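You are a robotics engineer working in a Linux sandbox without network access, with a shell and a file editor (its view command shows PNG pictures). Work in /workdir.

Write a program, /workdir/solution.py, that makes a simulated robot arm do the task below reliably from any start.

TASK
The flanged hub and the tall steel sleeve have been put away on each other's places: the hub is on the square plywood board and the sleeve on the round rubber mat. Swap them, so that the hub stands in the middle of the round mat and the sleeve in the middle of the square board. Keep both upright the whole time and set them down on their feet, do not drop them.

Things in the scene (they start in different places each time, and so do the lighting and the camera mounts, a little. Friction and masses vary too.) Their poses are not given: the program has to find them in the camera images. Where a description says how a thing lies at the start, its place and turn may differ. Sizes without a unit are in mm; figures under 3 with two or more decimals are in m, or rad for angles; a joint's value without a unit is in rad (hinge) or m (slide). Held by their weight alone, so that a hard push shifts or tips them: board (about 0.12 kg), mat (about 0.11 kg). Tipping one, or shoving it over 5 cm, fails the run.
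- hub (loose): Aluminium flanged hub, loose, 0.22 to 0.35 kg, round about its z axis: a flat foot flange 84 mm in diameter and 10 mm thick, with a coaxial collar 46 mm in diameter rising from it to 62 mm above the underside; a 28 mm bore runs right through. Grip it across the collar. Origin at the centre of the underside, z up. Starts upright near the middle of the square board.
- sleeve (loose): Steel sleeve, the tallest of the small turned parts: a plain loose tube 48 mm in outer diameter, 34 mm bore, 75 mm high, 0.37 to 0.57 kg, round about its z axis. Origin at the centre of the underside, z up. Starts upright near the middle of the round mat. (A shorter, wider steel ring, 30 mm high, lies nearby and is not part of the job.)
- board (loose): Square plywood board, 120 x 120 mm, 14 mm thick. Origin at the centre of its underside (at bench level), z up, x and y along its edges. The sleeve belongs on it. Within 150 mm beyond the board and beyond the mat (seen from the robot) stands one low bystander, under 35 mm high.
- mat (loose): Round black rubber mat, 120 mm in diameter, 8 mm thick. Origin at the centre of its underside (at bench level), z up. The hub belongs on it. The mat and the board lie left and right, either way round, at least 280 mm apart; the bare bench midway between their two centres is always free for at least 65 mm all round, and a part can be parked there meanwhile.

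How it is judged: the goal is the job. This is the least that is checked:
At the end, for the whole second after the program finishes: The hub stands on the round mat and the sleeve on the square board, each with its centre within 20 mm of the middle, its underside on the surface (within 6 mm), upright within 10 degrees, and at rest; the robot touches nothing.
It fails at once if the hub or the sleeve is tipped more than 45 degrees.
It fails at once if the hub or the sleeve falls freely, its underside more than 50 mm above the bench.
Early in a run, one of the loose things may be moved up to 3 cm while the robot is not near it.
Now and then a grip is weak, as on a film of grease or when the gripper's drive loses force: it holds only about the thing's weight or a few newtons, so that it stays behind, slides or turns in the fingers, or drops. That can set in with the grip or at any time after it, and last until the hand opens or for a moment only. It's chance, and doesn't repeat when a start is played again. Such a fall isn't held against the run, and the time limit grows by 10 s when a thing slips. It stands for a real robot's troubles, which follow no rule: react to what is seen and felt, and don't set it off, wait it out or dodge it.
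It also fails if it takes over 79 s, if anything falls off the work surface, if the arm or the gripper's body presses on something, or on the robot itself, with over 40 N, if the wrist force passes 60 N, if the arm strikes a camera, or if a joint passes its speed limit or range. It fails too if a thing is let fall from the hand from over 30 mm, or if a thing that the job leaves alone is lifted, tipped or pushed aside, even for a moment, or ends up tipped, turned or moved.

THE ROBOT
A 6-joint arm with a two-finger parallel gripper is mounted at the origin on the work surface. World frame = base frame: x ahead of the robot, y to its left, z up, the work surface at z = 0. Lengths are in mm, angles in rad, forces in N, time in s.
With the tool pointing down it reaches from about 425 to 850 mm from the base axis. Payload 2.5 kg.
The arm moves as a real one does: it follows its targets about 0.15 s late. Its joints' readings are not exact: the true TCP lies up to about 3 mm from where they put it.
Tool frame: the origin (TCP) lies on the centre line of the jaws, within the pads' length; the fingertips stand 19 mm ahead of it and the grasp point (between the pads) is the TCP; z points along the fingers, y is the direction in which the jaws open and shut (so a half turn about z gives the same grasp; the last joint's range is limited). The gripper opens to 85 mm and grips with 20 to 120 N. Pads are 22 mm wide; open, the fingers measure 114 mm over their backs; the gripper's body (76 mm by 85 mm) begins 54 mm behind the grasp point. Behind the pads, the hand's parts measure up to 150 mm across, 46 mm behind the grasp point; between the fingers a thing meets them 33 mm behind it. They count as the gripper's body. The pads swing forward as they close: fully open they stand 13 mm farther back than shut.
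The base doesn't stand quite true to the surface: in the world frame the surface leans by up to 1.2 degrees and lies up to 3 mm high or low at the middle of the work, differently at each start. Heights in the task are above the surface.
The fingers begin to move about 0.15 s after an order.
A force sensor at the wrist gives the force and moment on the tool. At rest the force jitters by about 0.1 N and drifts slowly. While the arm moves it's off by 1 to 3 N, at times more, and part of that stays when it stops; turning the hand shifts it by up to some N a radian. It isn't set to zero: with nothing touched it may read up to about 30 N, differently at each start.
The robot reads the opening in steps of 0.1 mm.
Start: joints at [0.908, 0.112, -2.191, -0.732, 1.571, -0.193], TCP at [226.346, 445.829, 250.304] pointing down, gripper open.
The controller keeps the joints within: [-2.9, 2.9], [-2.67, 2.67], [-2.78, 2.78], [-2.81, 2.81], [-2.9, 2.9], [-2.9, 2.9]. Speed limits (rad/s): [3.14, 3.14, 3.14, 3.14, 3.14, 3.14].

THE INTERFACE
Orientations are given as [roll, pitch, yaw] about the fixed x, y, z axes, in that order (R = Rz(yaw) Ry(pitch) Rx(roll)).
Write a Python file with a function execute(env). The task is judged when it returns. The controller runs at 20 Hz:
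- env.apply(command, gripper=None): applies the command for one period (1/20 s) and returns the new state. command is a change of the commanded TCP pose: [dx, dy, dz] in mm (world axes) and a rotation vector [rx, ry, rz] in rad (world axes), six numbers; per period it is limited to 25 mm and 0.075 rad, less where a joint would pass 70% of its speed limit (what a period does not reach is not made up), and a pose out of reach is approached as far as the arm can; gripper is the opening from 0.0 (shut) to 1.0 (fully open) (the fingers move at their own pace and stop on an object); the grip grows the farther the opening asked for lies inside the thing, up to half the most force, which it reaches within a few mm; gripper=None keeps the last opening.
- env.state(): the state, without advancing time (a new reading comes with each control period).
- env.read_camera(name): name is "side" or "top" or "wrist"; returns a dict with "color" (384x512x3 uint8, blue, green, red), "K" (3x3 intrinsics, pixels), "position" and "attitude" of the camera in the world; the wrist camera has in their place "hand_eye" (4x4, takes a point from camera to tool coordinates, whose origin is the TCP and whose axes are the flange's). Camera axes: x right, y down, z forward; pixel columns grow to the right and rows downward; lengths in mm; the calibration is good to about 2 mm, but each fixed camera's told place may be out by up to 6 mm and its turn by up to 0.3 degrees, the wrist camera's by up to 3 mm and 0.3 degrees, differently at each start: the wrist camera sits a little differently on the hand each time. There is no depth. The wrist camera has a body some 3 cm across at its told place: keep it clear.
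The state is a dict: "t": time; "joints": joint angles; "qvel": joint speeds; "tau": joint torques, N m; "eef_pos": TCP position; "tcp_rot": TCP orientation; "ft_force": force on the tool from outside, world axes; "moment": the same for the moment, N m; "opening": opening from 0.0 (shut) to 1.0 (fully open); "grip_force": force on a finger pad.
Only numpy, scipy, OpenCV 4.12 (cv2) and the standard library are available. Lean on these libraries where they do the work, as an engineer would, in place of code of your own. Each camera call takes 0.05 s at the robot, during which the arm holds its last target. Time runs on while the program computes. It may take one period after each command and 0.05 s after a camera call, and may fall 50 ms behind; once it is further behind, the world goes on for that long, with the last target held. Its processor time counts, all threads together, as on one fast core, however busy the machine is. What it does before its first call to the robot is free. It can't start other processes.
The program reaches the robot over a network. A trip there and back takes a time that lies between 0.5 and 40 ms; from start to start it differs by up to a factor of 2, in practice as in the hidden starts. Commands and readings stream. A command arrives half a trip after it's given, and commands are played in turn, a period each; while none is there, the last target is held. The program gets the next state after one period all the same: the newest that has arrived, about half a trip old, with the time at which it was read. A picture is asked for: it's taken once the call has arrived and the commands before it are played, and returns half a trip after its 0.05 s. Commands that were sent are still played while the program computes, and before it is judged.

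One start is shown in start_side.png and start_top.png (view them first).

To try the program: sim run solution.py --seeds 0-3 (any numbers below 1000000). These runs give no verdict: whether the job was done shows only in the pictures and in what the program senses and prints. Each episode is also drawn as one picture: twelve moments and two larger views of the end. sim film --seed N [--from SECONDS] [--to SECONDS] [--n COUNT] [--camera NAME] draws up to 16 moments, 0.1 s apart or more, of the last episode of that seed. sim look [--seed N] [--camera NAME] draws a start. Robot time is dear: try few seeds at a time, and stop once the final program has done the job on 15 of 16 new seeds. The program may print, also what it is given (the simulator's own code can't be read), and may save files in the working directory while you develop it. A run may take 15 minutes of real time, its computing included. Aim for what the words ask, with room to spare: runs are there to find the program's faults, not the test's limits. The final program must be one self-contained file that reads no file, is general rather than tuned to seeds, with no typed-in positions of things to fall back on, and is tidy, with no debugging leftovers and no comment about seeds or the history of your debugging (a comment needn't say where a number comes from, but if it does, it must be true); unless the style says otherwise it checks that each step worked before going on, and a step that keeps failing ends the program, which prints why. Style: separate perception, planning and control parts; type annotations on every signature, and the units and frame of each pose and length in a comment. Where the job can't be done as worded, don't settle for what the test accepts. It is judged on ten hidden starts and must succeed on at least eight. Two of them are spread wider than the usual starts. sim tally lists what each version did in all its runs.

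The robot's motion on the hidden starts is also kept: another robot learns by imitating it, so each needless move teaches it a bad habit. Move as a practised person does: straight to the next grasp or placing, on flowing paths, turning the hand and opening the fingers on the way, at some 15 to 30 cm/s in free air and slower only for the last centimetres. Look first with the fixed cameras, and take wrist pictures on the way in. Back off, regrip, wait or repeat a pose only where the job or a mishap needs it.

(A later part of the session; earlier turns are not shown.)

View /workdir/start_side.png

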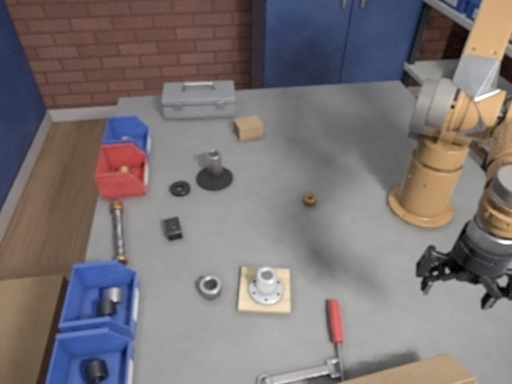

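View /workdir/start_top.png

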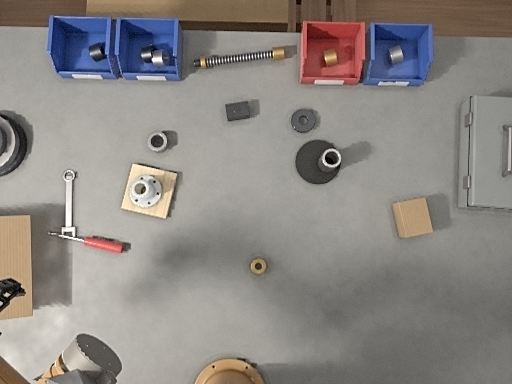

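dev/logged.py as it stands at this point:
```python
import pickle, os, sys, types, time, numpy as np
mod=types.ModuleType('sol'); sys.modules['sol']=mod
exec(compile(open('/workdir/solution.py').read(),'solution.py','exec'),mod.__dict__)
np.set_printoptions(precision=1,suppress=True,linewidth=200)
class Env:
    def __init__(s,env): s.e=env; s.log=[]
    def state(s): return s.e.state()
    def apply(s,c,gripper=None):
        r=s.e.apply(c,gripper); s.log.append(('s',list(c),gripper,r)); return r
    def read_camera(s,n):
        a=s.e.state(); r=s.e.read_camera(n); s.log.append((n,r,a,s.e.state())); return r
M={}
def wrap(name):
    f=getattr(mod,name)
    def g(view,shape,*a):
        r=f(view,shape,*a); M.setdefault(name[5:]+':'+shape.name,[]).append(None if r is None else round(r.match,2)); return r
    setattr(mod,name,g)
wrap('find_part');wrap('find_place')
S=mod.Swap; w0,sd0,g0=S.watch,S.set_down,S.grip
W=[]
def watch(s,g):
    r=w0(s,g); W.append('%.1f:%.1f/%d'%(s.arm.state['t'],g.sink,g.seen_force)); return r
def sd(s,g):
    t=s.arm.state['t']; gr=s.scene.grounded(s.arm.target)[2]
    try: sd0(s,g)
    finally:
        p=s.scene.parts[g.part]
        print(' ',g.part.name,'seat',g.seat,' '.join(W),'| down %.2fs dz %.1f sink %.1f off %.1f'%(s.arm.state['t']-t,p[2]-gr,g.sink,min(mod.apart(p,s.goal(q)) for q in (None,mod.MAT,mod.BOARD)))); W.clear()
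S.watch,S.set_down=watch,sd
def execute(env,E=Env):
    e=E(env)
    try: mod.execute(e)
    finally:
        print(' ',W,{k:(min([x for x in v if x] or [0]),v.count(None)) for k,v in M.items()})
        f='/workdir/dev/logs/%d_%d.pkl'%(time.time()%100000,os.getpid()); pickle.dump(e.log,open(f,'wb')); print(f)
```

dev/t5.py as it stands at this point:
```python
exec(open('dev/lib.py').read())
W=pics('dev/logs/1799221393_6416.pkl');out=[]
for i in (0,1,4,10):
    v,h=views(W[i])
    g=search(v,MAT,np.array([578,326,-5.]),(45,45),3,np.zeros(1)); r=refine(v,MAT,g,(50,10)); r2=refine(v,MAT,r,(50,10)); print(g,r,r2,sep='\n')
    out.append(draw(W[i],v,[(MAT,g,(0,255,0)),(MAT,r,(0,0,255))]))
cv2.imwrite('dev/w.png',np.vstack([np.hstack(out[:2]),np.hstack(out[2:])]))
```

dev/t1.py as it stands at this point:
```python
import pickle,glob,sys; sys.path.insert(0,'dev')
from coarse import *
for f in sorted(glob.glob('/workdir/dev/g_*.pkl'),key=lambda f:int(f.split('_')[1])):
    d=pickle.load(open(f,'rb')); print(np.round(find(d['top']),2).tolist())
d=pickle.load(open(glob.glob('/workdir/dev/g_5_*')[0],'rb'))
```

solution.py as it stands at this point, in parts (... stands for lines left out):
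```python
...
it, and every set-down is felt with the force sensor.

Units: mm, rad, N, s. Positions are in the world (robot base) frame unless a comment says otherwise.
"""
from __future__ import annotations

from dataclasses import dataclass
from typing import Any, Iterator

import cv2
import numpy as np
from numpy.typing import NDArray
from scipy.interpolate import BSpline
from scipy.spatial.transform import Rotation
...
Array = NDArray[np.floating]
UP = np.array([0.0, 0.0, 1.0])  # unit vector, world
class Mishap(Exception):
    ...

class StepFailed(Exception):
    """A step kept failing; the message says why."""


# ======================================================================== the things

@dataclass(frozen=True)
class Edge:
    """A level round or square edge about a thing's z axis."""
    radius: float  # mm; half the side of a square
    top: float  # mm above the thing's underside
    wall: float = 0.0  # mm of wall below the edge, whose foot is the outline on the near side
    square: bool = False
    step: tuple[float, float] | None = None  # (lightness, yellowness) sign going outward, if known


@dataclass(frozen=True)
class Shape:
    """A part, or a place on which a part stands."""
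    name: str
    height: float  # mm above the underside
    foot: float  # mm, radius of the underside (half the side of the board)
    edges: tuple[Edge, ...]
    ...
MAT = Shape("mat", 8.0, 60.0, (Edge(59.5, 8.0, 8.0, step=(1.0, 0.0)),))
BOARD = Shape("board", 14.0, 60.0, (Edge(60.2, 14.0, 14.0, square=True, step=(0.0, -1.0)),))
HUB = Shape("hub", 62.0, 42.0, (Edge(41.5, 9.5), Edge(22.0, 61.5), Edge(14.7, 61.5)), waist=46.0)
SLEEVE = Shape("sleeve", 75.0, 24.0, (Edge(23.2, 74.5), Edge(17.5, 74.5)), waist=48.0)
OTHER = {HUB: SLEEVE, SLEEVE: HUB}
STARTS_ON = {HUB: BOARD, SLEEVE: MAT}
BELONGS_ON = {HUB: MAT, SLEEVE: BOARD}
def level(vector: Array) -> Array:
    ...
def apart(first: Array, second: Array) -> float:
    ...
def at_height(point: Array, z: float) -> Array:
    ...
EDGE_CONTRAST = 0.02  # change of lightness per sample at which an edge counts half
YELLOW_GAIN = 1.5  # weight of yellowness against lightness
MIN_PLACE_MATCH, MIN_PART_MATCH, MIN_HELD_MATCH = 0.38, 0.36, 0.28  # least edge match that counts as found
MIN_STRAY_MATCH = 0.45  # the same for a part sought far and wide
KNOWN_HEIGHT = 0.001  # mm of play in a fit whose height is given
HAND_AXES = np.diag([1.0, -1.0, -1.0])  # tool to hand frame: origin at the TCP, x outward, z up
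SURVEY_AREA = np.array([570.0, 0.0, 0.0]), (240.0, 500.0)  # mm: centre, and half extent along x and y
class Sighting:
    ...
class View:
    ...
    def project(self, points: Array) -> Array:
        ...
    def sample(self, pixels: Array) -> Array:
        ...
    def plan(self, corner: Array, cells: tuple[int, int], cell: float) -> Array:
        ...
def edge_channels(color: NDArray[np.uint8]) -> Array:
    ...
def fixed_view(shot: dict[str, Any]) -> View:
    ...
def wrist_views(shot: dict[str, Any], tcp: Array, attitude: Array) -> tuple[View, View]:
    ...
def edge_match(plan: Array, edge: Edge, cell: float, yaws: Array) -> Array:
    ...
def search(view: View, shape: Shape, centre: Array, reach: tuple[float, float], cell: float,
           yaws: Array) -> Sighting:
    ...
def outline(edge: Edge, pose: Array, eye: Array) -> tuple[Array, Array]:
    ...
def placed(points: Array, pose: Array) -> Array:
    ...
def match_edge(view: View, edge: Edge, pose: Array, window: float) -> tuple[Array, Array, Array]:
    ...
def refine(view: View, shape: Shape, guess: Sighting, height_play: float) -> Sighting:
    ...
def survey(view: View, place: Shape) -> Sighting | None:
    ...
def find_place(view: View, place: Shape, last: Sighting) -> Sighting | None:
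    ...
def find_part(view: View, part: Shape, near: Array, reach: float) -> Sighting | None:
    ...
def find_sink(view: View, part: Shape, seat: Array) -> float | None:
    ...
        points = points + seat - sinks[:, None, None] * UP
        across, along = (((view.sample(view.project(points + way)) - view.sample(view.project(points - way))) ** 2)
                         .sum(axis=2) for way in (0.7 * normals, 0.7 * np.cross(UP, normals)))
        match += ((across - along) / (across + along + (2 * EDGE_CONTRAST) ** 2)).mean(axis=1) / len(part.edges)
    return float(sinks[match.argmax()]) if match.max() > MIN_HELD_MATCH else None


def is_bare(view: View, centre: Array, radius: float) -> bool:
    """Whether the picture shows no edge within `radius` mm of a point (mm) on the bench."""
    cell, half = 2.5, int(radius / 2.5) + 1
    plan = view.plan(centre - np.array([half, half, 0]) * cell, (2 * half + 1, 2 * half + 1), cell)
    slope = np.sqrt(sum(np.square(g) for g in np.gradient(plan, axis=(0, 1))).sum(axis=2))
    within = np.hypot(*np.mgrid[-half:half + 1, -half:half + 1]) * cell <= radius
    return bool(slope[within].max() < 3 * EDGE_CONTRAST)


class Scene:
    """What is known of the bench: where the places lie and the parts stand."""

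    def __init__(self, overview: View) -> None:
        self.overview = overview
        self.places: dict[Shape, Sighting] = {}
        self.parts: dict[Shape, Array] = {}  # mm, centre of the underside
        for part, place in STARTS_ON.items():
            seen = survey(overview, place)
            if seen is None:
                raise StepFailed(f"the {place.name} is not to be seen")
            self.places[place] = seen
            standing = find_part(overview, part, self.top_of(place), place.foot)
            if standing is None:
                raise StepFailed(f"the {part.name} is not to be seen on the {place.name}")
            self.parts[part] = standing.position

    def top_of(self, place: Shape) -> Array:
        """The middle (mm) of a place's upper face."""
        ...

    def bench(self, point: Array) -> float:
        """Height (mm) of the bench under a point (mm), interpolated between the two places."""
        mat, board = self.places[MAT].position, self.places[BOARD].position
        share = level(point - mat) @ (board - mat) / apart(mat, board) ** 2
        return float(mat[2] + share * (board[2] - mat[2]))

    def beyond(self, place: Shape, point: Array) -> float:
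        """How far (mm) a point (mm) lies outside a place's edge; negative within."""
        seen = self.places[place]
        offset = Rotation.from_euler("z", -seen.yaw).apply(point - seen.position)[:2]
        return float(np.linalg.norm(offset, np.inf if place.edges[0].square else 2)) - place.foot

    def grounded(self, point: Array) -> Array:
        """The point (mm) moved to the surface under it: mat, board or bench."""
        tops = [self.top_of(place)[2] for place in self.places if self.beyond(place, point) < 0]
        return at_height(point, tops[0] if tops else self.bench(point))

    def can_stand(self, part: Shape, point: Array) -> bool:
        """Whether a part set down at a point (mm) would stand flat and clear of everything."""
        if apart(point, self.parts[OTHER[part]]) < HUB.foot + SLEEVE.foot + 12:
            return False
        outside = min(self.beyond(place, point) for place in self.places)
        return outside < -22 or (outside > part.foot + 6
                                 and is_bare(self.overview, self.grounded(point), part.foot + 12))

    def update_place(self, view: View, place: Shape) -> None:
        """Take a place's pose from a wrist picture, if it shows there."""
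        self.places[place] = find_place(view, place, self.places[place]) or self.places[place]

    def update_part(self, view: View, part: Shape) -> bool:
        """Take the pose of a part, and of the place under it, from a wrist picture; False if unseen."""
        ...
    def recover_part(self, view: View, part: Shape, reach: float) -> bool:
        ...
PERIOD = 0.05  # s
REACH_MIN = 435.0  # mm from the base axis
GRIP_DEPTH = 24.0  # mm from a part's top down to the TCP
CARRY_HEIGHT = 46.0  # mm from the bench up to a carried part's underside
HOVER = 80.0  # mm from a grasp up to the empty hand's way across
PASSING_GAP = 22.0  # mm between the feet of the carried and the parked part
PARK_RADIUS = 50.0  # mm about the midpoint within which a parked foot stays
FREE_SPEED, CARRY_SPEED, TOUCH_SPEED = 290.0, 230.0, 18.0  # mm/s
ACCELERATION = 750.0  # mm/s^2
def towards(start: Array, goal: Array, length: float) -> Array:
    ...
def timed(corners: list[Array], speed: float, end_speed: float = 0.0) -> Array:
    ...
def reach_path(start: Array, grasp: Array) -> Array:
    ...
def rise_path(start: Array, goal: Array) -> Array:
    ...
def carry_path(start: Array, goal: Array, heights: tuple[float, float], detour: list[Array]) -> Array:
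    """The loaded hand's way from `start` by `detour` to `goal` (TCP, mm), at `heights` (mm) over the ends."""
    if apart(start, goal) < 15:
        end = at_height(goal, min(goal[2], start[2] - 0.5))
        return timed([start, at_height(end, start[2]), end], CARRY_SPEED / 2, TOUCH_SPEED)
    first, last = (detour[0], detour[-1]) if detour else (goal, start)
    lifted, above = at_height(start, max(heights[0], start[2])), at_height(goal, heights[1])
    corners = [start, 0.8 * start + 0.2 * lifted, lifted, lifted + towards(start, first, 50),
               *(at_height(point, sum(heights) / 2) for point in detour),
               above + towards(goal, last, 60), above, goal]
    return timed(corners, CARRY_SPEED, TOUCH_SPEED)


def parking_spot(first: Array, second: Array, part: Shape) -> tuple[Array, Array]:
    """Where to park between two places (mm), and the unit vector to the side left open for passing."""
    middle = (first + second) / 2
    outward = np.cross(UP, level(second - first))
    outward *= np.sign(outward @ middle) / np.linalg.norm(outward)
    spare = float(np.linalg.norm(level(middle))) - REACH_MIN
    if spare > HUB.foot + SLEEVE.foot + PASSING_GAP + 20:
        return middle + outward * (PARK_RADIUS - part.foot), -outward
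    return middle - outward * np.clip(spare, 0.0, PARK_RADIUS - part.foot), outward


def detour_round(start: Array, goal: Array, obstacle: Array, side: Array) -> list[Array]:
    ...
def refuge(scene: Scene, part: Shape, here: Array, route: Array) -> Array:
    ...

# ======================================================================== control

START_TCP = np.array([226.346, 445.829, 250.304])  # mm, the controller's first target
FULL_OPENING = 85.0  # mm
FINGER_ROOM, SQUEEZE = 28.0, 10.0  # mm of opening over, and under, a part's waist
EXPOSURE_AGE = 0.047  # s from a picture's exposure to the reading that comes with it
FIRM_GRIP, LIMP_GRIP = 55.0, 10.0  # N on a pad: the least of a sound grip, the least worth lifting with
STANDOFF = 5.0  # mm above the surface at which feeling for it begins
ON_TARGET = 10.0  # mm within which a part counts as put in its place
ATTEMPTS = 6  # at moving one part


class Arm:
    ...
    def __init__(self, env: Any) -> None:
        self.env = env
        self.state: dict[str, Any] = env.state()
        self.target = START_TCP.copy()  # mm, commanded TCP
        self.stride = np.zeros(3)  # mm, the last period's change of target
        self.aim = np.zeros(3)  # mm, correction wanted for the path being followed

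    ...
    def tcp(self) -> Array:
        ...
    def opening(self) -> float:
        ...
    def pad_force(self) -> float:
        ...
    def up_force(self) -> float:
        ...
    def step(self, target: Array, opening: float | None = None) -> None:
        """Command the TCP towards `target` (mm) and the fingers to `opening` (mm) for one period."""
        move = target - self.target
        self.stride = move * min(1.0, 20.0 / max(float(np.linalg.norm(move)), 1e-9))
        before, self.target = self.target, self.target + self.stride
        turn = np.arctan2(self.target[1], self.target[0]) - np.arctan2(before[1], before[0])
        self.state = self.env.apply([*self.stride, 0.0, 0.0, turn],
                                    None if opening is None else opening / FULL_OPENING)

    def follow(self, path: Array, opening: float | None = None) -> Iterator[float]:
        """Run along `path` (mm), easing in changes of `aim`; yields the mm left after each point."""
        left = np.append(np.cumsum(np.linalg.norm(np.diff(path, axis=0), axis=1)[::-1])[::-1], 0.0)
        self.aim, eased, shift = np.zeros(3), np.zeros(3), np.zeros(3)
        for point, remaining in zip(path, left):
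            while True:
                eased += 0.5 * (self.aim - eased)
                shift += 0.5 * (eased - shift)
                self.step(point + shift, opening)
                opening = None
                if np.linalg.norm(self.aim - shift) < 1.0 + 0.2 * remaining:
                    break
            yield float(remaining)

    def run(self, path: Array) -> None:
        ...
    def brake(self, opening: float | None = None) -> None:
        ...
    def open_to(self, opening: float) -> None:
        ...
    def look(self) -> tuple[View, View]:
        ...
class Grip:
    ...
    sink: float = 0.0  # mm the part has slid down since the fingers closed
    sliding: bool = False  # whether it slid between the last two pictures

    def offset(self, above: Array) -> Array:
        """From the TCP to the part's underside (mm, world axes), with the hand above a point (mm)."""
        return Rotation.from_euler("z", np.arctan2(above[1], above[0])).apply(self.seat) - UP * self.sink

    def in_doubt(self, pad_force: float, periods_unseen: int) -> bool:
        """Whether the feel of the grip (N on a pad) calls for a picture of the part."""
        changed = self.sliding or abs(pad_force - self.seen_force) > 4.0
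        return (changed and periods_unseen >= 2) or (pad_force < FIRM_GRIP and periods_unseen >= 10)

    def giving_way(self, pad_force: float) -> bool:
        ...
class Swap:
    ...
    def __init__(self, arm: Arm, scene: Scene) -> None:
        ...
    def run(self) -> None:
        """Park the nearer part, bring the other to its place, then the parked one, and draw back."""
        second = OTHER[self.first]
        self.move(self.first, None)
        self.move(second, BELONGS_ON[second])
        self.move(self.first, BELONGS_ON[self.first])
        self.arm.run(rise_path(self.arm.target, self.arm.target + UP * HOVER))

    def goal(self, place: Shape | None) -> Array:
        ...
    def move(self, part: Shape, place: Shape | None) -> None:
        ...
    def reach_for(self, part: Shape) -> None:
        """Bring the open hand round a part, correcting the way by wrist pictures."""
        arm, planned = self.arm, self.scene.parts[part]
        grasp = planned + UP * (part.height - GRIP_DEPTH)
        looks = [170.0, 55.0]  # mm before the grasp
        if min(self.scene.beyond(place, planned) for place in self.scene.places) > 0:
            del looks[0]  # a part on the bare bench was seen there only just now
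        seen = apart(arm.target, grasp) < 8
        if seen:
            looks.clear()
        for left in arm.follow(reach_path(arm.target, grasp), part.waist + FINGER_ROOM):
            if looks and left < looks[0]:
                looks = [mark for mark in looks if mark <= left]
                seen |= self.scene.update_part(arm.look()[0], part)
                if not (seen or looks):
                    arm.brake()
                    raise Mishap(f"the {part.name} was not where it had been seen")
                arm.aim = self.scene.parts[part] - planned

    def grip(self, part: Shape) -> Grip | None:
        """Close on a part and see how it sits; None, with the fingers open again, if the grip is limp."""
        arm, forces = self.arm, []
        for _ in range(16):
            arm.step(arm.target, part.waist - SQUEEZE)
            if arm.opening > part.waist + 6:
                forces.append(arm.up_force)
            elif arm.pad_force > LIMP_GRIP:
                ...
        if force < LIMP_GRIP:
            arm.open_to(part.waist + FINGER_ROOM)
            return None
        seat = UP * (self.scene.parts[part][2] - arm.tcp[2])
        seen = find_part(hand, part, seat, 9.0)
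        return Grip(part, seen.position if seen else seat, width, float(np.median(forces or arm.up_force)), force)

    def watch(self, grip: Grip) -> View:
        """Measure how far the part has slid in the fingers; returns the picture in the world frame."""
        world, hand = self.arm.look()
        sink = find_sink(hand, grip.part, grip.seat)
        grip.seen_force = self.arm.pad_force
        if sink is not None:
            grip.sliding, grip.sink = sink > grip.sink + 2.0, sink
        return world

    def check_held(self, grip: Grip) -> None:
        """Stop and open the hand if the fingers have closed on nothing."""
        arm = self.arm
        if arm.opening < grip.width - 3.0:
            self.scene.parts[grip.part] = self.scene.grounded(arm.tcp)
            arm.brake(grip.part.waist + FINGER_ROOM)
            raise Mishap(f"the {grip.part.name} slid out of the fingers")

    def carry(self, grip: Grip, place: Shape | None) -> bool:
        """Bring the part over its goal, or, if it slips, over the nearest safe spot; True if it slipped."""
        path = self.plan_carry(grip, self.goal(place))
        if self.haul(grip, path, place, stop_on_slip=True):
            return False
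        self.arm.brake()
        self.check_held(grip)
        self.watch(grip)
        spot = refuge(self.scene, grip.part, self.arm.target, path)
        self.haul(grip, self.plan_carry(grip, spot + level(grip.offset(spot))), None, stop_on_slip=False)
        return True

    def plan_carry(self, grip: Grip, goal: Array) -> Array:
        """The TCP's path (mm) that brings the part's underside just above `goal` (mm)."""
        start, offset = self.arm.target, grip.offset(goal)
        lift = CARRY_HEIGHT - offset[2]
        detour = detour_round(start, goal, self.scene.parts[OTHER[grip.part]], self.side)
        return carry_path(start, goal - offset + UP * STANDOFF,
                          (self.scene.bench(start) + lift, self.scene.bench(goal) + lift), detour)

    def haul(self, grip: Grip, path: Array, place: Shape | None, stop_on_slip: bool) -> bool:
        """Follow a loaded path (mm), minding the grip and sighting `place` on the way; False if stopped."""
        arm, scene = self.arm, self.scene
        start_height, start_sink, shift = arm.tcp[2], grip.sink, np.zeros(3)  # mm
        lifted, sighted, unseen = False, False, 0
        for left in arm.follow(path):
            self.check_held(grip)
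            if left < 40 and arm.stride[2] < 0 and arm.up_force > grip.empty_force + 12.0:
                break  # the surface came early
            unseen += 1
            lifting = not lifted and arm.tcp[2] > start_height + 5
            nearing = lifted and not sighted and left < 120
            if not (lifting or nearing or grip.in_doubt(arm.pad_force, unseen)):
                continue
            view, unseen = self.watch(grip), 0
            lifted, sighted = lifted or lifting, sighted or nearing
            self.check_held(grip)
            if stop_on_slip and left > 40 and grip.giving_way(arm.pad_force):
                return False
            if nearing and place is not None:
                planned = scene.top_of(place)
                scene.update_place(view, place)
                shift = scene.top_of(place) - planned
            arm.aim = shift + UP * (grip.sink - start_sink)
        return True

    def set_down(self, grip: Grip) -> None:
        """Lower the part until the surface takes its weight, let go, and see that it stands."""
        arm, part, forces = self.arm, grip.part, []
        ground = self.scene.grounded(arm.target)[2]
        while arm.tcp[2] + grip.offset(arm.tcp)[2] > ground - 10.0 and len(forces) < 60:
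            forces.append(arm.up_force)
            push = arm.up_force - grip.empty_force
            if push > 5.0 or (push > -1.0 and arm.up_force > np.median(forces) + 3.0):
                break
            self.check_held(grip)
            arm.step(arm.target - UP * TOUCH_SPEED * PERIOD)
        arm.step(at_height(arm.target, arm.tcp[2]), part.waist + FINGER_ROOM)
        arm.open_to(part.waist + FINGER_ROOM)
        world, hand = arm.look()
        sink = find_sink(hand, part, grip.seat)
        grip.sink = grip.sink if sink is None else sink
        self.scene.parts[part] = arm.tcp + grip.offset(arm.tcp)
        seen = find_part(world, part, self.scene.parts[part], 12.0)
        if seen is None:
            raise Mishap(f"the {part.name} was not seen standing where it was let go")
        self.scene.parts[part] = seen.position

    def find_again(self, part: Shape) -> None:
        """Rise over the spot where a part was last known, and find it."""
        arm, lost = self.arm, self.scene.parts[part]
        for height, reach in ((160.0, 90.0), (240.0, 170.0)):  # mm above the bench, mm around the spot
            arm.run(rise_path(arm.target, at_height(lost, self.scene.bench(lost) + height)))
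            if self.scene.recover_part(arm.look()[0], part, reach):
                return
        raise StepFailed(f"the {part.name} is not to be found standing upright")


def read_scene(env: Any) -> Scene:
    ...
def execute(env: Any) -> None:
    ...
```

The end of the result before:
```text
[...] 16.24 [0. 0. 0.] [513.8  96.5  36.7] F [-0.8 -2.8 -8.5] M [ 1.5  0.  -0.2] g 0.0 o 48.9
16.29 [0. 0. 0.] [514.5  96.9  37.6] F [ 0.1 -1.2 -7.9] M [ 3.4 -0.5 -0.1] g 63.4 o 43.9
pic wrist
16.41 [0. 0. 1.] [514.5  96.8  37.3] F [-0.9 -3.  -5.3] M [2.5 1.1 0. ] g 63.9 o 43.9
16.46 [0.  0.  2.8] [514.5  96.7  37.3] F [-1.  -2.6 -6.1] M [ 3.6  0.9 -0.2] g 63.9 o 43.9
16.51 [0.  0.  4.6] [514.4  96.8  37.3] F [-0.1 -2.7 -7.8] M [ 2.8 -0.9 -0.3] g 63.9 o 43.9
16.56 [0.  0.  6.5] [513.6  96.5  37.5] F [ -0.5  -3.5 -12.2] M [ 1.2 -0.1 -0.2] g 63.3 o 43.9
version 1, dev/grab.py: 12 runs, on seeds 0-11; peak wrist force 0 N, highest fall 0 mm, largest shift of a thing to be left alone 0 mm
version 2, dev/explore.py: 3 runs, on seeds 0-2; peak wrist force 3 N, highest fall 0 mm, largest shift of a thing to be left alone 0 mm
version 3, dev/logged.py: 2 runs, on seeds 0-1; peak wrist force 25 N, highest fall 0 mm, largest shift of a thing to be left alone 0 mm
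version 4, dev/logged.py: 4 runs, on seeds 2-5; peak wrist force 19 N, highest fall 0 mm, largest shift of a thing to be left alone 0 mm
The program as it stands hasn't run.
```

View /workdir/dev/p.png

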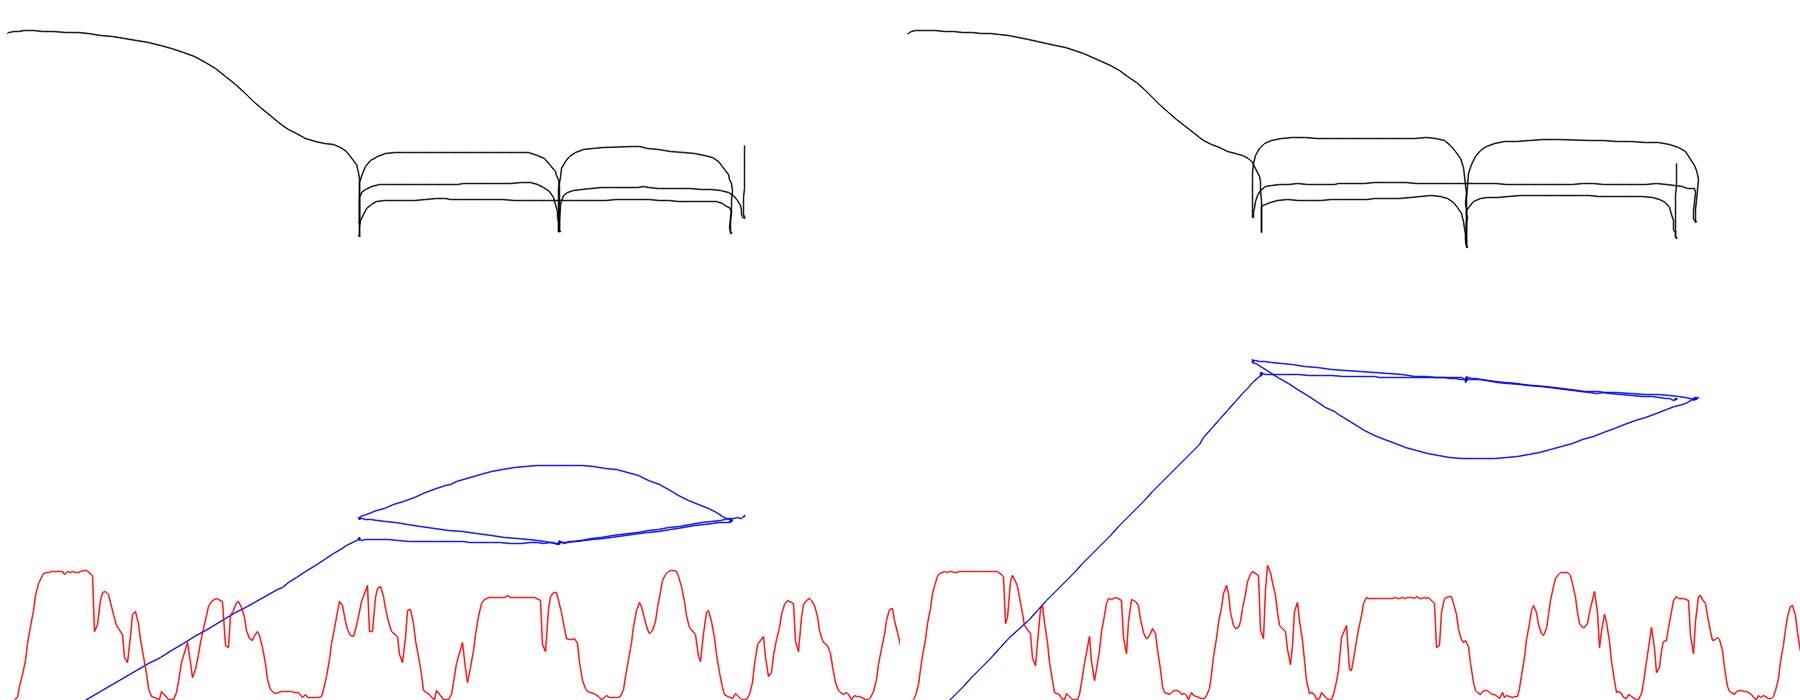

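```bash
cd /workdir; python3 - <<'E'
s=open('solution.py').read()
def rep(a,b):
    global s
    assert s.count(a)==1,(s.count(a),a); s=s.replace(a,b)
def between(a,b,new):
    global s
    i=s.index(a);j=s.index(b,i); s=s[:i]+new+s[j:]
between('def is_bare(','class Scene','''def find_clutter(view: View) -> Array:
    """Points (mm) on the bench at which a fixed camera's picture shows an edge."""
    cell, (centre, extent) = 2.5, SURVEY_AREA
    corner = centre - np.append(extent, 0.0)
    plan = view.plan(corner, (int(2 * extent[0] / cell), int(2 * extent[1] / cell)), cell)
    slope = np.sqrt(sum(np.square(g) for g in np.gradient(plan, axis=(0, 1))).sum(axis=2))
    rows, columns = np.nonzero(slope > 3 * EDGE_CONTRAST)
    return corner + cell * np.column_stack([columns, rows, np.zeros_like(rows)])


''')
rep("        self.overview = overview\n","")
rep('''            self.parts[part] = standing.position
''','''            self.parts[part] = standing.position
        edges = find_clutter(overview)
        self.clutter = edges[self.beyond_places(edges) > 15.0]  # mm, outlines of the bystanders
''')
between('    def beyond(','    def grounded','''    def beyond(self, place: Shape, points: Array) -> Array:
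        """How far (mm) a point, or each of several (mm), lies outside a place's edge; negative within."""
        seen = self.places[place]
        offsets = Rotation.from_euler("z", -seen.yaw).apply(points - seen.position)[..., :2]
        return np.linalg.norm(offsets, np.inf if place.edges[0].square else 2, axis=-1) - place.foot

    def beyond_places(self, points: Array) -> Array:
        """The same (mm) for the nearer of the two places."""
        return np.minimum(self.beyond(MAT, points), self.beyond(BOARD, points))

''')
between('        outside = min(self.beyond','    def update_place','''        outside = self.beyond_places(point)
        room = np.linalg.norm(level(self.clutter - point), axis=1).min(initial=np.inf)
        return bool(outside < -14 or (outside > part.foot + 4 and room > part.foot + 10))

''')
rep('''    if apart(start, goal) < 15:
        end = at_height(goal, min(goal[2], start[2] - 0.5))
        return timed([start, at_height(end, start[2]), end], CARRY_SPEED / 2, TOUCH_SPEED)
''','')
rep('def parking_spot(','''def lowering_path(start: Array, goal: Array) -> Array:
    """The loaded hand's way from `start` over and down to a nearby `goal` (TCP, mm), never rising."""
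    end = at_height(goal, min(goal[2], start[2] - 0.5))
    return timed([start, at_height(end, start[2]), end], CARRY_SPEED / 2, TOUCH_SPEED)


def parking_spot(''')
rep("        self.aim = np.zeros(3)  # mm, correction wanted for the path being followed\n","")
rep("min(1.0, 20.0 /","min(1.0, 24.0 /")
between('    def follow(','    def brake','')
rep('''@dataclass
class Grip:''','''class Motion:
    """The arm's run along a timed path, into which corrections are eased on the way."""

    def __init__(self, arm: Arm, path: Array) -> None:
        self.arm = arm
        self.points = np.vstack([arm.target, path])  # mm, one TCP target per period
        self.lengths = np.append(0.0, np.cumsum(np.linalg.norm(np.diff(self.points, axis=0), axis=1)))  # mm
        self.phase, self.pace = 0.0, 1.0  # periods of the path behind, and to be covered in the next step
        self.aim, self.eased, self.shift = np.zeros((3, 3))  # mm, the correction: wanted, half eased, applied

    @property
    def left(self) -> float:
        """Length of path (mm) still to be commanded."""
        return float(self.lengths[-1] - np.interp(self.phase, np.arange(len(self.lengths)), self.lengths))

    def advance(self, opening: float | None = None) -> bool:
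        """Command one period, the fingers going to `opening` (mm); False once the end is reached."""
        settled = np.linalg.norm(self.aim - self.shift) < 1.0 + 0.2 * self.left
        if settled and self.phase >= len(self.points) - 1:
            return False
        if settled:  # a late, large correction is made before going on down
            self.phase, self.pace = self.phase + self.pace, 1.0
        self.eased = self.eased + 0.5 * (self.aim - self.eased)
        self.shift = self.shift + 0.5 * (self.eased - self.shift)
        point = [np.interp(self.phase, np.arange(len(axis)), axis) for axis in self.points.T]
        self.arm.step(point + self.shift, opening)
        return True

    def finish(self) -> None:
        """Run on to the end of the path."""
        while self.advance():
            pass

    def look(self) -> tuple[View, View]:
        """A wrist picture in passing: longer steps before and after it bridge the hold it costs."""
        self.pace = BRIDGING_PACE
        self.advance()
        self.pace = BRIDGING_PACE
        return self.arm.look()


@dataclass
class Grip:''')
rep("FIRM_GRIP, LIMP","BRIDGING_PACE = 1.45  # periods of a path covered in the steps next to a picture\nFIRM_GRIP, LIMP")
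rep("self.arm.run(rise_path(self.arm.target, self.arm.target + UP * HOVER))","Motion(self.arm, rise_path(self.arm.target, self.arm.target + UP * HOVER)).finish()")
rep("arm.run(rise_path(arm.target, at_height(lost, self.scene.bench(lost) + height)))","Motion(arm, rise_path(arm.target, at_height(lost, self.scene.bench(lost) + height))).finish()")
rep("from typing import Any, Iterator","from typing import Any")
between("        looks = [170.0","    def grip(",'''        seen = apart(arm.target, grasp) < 8  # the hand is over it already, having just looked
        looks = [] if seen else [185.0, 72.0] if self.scene.beyond_places(planned) < 0 else [80.0]  # mm to go
        motion = Motion(arm, reach_path(arm.target, grasp))
        while motion.advance(part.waist + FINGER_ROOM):
            if looks and motion.left < looks[0]:
                seen |= self.scene.update_part(motion.look()[0], part)
                looks = [mark for mark in looks[1:] if mark < motion.left]
                if not (seen or looks):
                    arm.brake()
                    raise Mishap(f"the {part.name} was not where it had been seen")
                motion.aim = self.scene.parts[part] - planned

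''')
between("    def watch(","    def check_held","")
rep('''    def in_doubt(''','''    def observe(self, hand_view: View, pad_force: float) -> None:
        """Measure the slide in a wrist picture (hand frame), taken with `pad_force` N on a pad."""
        sink, self.seen_force = find_sink(hand_view, self.part, self.seat), pad_force
        if sink is not None:
            self.sliding, self.sink = sink > self.sink + 2.0, sink

    def in_doubt(''')
between("        self.arm.brake()\n        self.check_held(grip)","    def plan_carry",'''        arm.brake()
        grip.observe(arm.look()[1], arm.pad_force)
        self.check_held(grip)
        spot = refuge(self.scene, grip.part, arm.target, path)
        if apart(spot, arm.target) < 32:
            path = lowering_path(arm.target, spot + UP * (STANDOFF - grip.offset(spot)[2]))
        else:
            path = self.plan_carry(grip, spot)
        self.haul(grip, path, None, stop_on_slip=False)
        return True

''')
rep("        path = self.plan_carry(grip, self.goal(place))\n","        arm, path = self.arm, self.plan_carry(grip, self.goal(place))\n")
between("        arm, scene = self.arm, self.scene\n        start_height","    def set_down",'''        arm, scene, motion = self.arm, self.scene, Motion(self.arm, path)
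        start_height, start_sink, shift = arm.tcp[2], grip.sink, np.zeros(3)  # mm
        lifted, sighted, unseen = False, place is None, 0
        while motion.advance():
            self.check_held(grip)
            landing = motion.left < 40
            if landing and arm.stride[2] < 0 and arm.up_force > grip.empty_force + 12.0:
                break  # the surface came early
            unseen += 1
            lifting = not lifted and arm.tcp[2] > start_height + 2.5
            nearing = lifted and not sighted and motion.left < 130
            in_doubt = grip.in_doubt(arm.pad_force, unseen)
            if not (lifting or nearing or in_doubt):
                continue
            world, hand = arm.look() if in_doubt else motion.look()
            grip.observe(hand, arm.pad_force)
            lifted, sighted, unseen = lifted or lifting, sighted or nearing, 0
            self.check_held(grip)
            if stop_on_slip and not landing and grip.giving_way(arm.pad_force):
                return False
            if nearing:
                planned = scene.top_of(place)
                scene.update_place(world, place)
                shift = scene.top_of(place) - planned
            motion.aim = shift + UP * (grip.sink - start_sink)
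            if landing:  # the hand must not draw up again from a part that has landed
                motion.aim[2] = min(motion.aim[2], arm.target[2] - path[-1, 2])
        return True

''')
rep("lifted, sighted, unseen = False, place is None, 0","lifted, sighted, unseen = False, False, 0")
rep("            if nearing:\n","            if nearing and place is not None:\n")
rep('''        sink = find_sink(hand, part, grip.seat)
        grip.sink = grip.sink if sink is None else sink
''','''        grip.observe(hand, arm.pad_force)
''')
rep("ground - 10.0","ground - 11.0")
open('solution.py','w').write(s)
l=open('dev/logged.py').read()
l=l.replace("w0,sd0,g0=S.watch,S.set_down,S.grip","w0,sd0,g0=mod.Grip.observe,S.set_down,S.grip")
l=l.replace("""def watch(s,g):
    r=w0(s,g); W.append('%.1f:%.1f/%d'%(s.arm.state['t'],g.sink,g.seen_force)); return r""","""EE=[]
def watch(g,*a):
    w0(g,*a); W.append('%.1f:%.1f/%d'%(EE[0].state()['t'],g.sink,g.seen_force))""").replace("S.watch,S.set_down","mod.Grip.observe,S.set_down").replace("e=E(env)","e=E(env); EE.append(e)")
open('dev/logged.py','w').write(l)
E
cat > dev/t7.py <<'E'
exec(open('dev/lib.py').read())
out=[]
for f in sorted(glob.glob('dev/g_*.pkl')):
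    d=pickle.load(open(f,'rb'));v=fixed_view(d['top']);sc=Scene(v)
    im=d['top']['color'].copy()
    for p in v.project(sc.clutter).round().astype(int):
        if 0<=p[0]<512 and 0<=p[1]<384: im[p[1],p[0]]=(0,255,0)
    out.append(im[40:290])
    try:
        s2=Scene(fixed_view(d['side'])); print([round(apart(s2.parts[p],sc.parts[p])) for p in OTHER],[round(apart(s2.top_of(p),sc.top_of(p))) for p in (MAT,BOARD)])
    except StepFailed as e: print(e)
cv2.imwrite('dev/w.png',np.vstack([np.hstack(out[i:i+3]) for i in range(0,12,3)]))
E
python3 dev/t7.py; sim run dev/logged.py --seeds 6-9
```

View /workdir/dev/w.png

```text
[3, 5] [5, 12]
the sleeve is not to be seen on the mat
[14, 19] [15, 13]
[4, 1] [1, 6]
the hub is not to be seen on the board
[3, 8] [4, 2]
the hub is not to be seen on the board
[6, 8] [5, 2]
[2, 4] [1, 1]
[7, 4] [3, 3]
the sleeve is not to be seen on the mat
the hub is not to be seen on the board
seed 6: ran (21.0 s, 0.12 s of it while the program computed)
  peaks (forces smoothed over 0.04 s; joint_speed as a share of its limit): {'wrist_N': 13.91, 'joint_speed': 0.33}
  printed:
      hub seat [ -2.2  -1.5 -39.4] 3.2:-0.5/8 3.4:6.5/5 3.6:23.5/6 5.0:13.0/0 | down 1.32s dz -0.8 sink 13.0 off 12.8
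    5.0 s: the hub slipped
      hub seat [ -0.   -1.3 -38.4] 6.2:0.0/63 6.6:0.0/63 8.2:0.0/0 | down 0.87s dz -0.3 sink 0.0 off 2.1
      sleeve seat [ -1.1  -1.5 -52.1] 11.1:0.0/62 12.5:0.0/62 14.0:0.5/0 | down 0.77s dz 1.2 sink 0.5 off 0.8
      hub seat [ -2.2  -1.6 -39.1] 16.9:-1.0/63 17.4:-1.0/63 19.0:0.0/0 | down 0.87s dz -1.5 sink 0.0 off 1.3
    Done: the hub stands on the mat and the sleeve on the board.
      [] {'part:hub': (0.44, 0), 'part:sleeve': (0.7, 0), 'place:board': (0.64, 1), 'place:mat': (0.65, 0)}
    /workdir/dev/logs/21852_15201.pkl
seed 7: ran (18.35 s, 0.12 s of it while the program computed)
  peaks (forces smoothed over 0.04 s; joint_speed as a share of its limit): {'wrist_N': 15.25, 'joint_speed': 0.27}
  printed:
      sleeve seat [ -2.    0.4 -52.5] 3.3:0.5/61 3.9:0.5/61 5.5:1.0/0 | down 0.91s dz -1.8 sink 1.0 off 1.2
      hub seat [ -2.    0.2 -39.5] 8.3:-0.5/61 9.9:-0.5/61 11.5:0.5/0 | down 0.91s dz -2.5 sink 0.5 off 0.6
      sleeve seat [ -2.    0.4 -52.8] 14.4:0.0/62 14.9:0.5/62 16.3:1.5/0 | down 0.72s dz 1.4 sink 1.5 off 0.8
    Done: the hub stands on the mat and the sleeve on the board.
      [] {'part:hub': (0.48, 0), 'part:sleeve': (0.53, 0), 'place:mat': (0.66, 0), 'place:board': (0.68, 0)}
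    /workdir/dev/logs/21836_15200.pkl
seed 8: ran (19.5 s, 0.12 s of it while the program computed)
  peaks (forces smoothed over 0.04 s; joint_speed as a share of its limit): {'wrist_N': 10.78, 'joint_speed': 0.26}
  printed:
      hub seat [ -2.8   0.4 -39.3] 3.2:-0.5/61 4.0:0.0/61 5.6:1.5/0 | down 0.92s dz -3.2 sink 1.5 off 0.5
      sleeve seat [ -0.8   0.5 -52.2] 8.6:0.0/62 10.5:0.0/62 12.0:0.5/0 | down 0.77s dz 1.1 sink 0.5 off 1.1
      hub seat [ -2.2   0.5 -39.3] 15.1:-0.5/62 15.8:0.5/62 17.5:0.5/0 | down 0.97s dz -2.3 sink 0.5 off 0.9
    Done: the hub stands on the mat and the sleeve on the board.
      [] {'part:hub': (0.41, 0), 'part:sleeve': (0.5, 0), 'place:board': (0.72, 0), 'place:mat': (0.67, 0)}
    /workdir/dev/logs/21843_15203.pkl
seed 9: ran (17.72 s, 0.12 s of it while the program computed)
  peaks (forces smoothed over 0.04 s; joint_speed as a share of its limit): {'wrist_N': 16.82, 'joint_speed': 0.25}
  printed:
      sleeve seat [ -4.7  -1.1 -53.1] 3.6:0.0/62 4.0:0.0/62 5.6:-0.5/0 | down 0.86s dz -0.0 sink -0.5 off 1.6
      hub seat [ -3.5  -1.6 -39.4] 8.3:0.0/61 9.5:0.0/61 11.0:1.0/0 | down 0.81s dz 0.2 sink 1.0 off 2.3
      sleeve seat [ -2.6  -1.6 -52.4] 13.8:0.5/62 14.2:0.5/62 15.7:0.5/0 | down 0.81s dz -0.1 sink 0.5 off 0.9
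    Done: the hub stands on the mat and the sleeve on the board.
      [] {'part:hub': (0.45, 0), 'part:sleeve': (0.61, 0), 'place:mat': (0.43, 0), 'place:board': (0.6, 0)}
    /workdir/dev/logs/21841_15202.pkl
seed 6 drawn, picture: /workdir/pics/film_25_6.png
seed 7 drawn, picture: /workdir/pics/film_25_7.png
seed 8 drawn, picture: /workdir/pics/film_25_8.png
seed 9 drawn, picture: /workdir/pics/film_25_9.png
4 run
```

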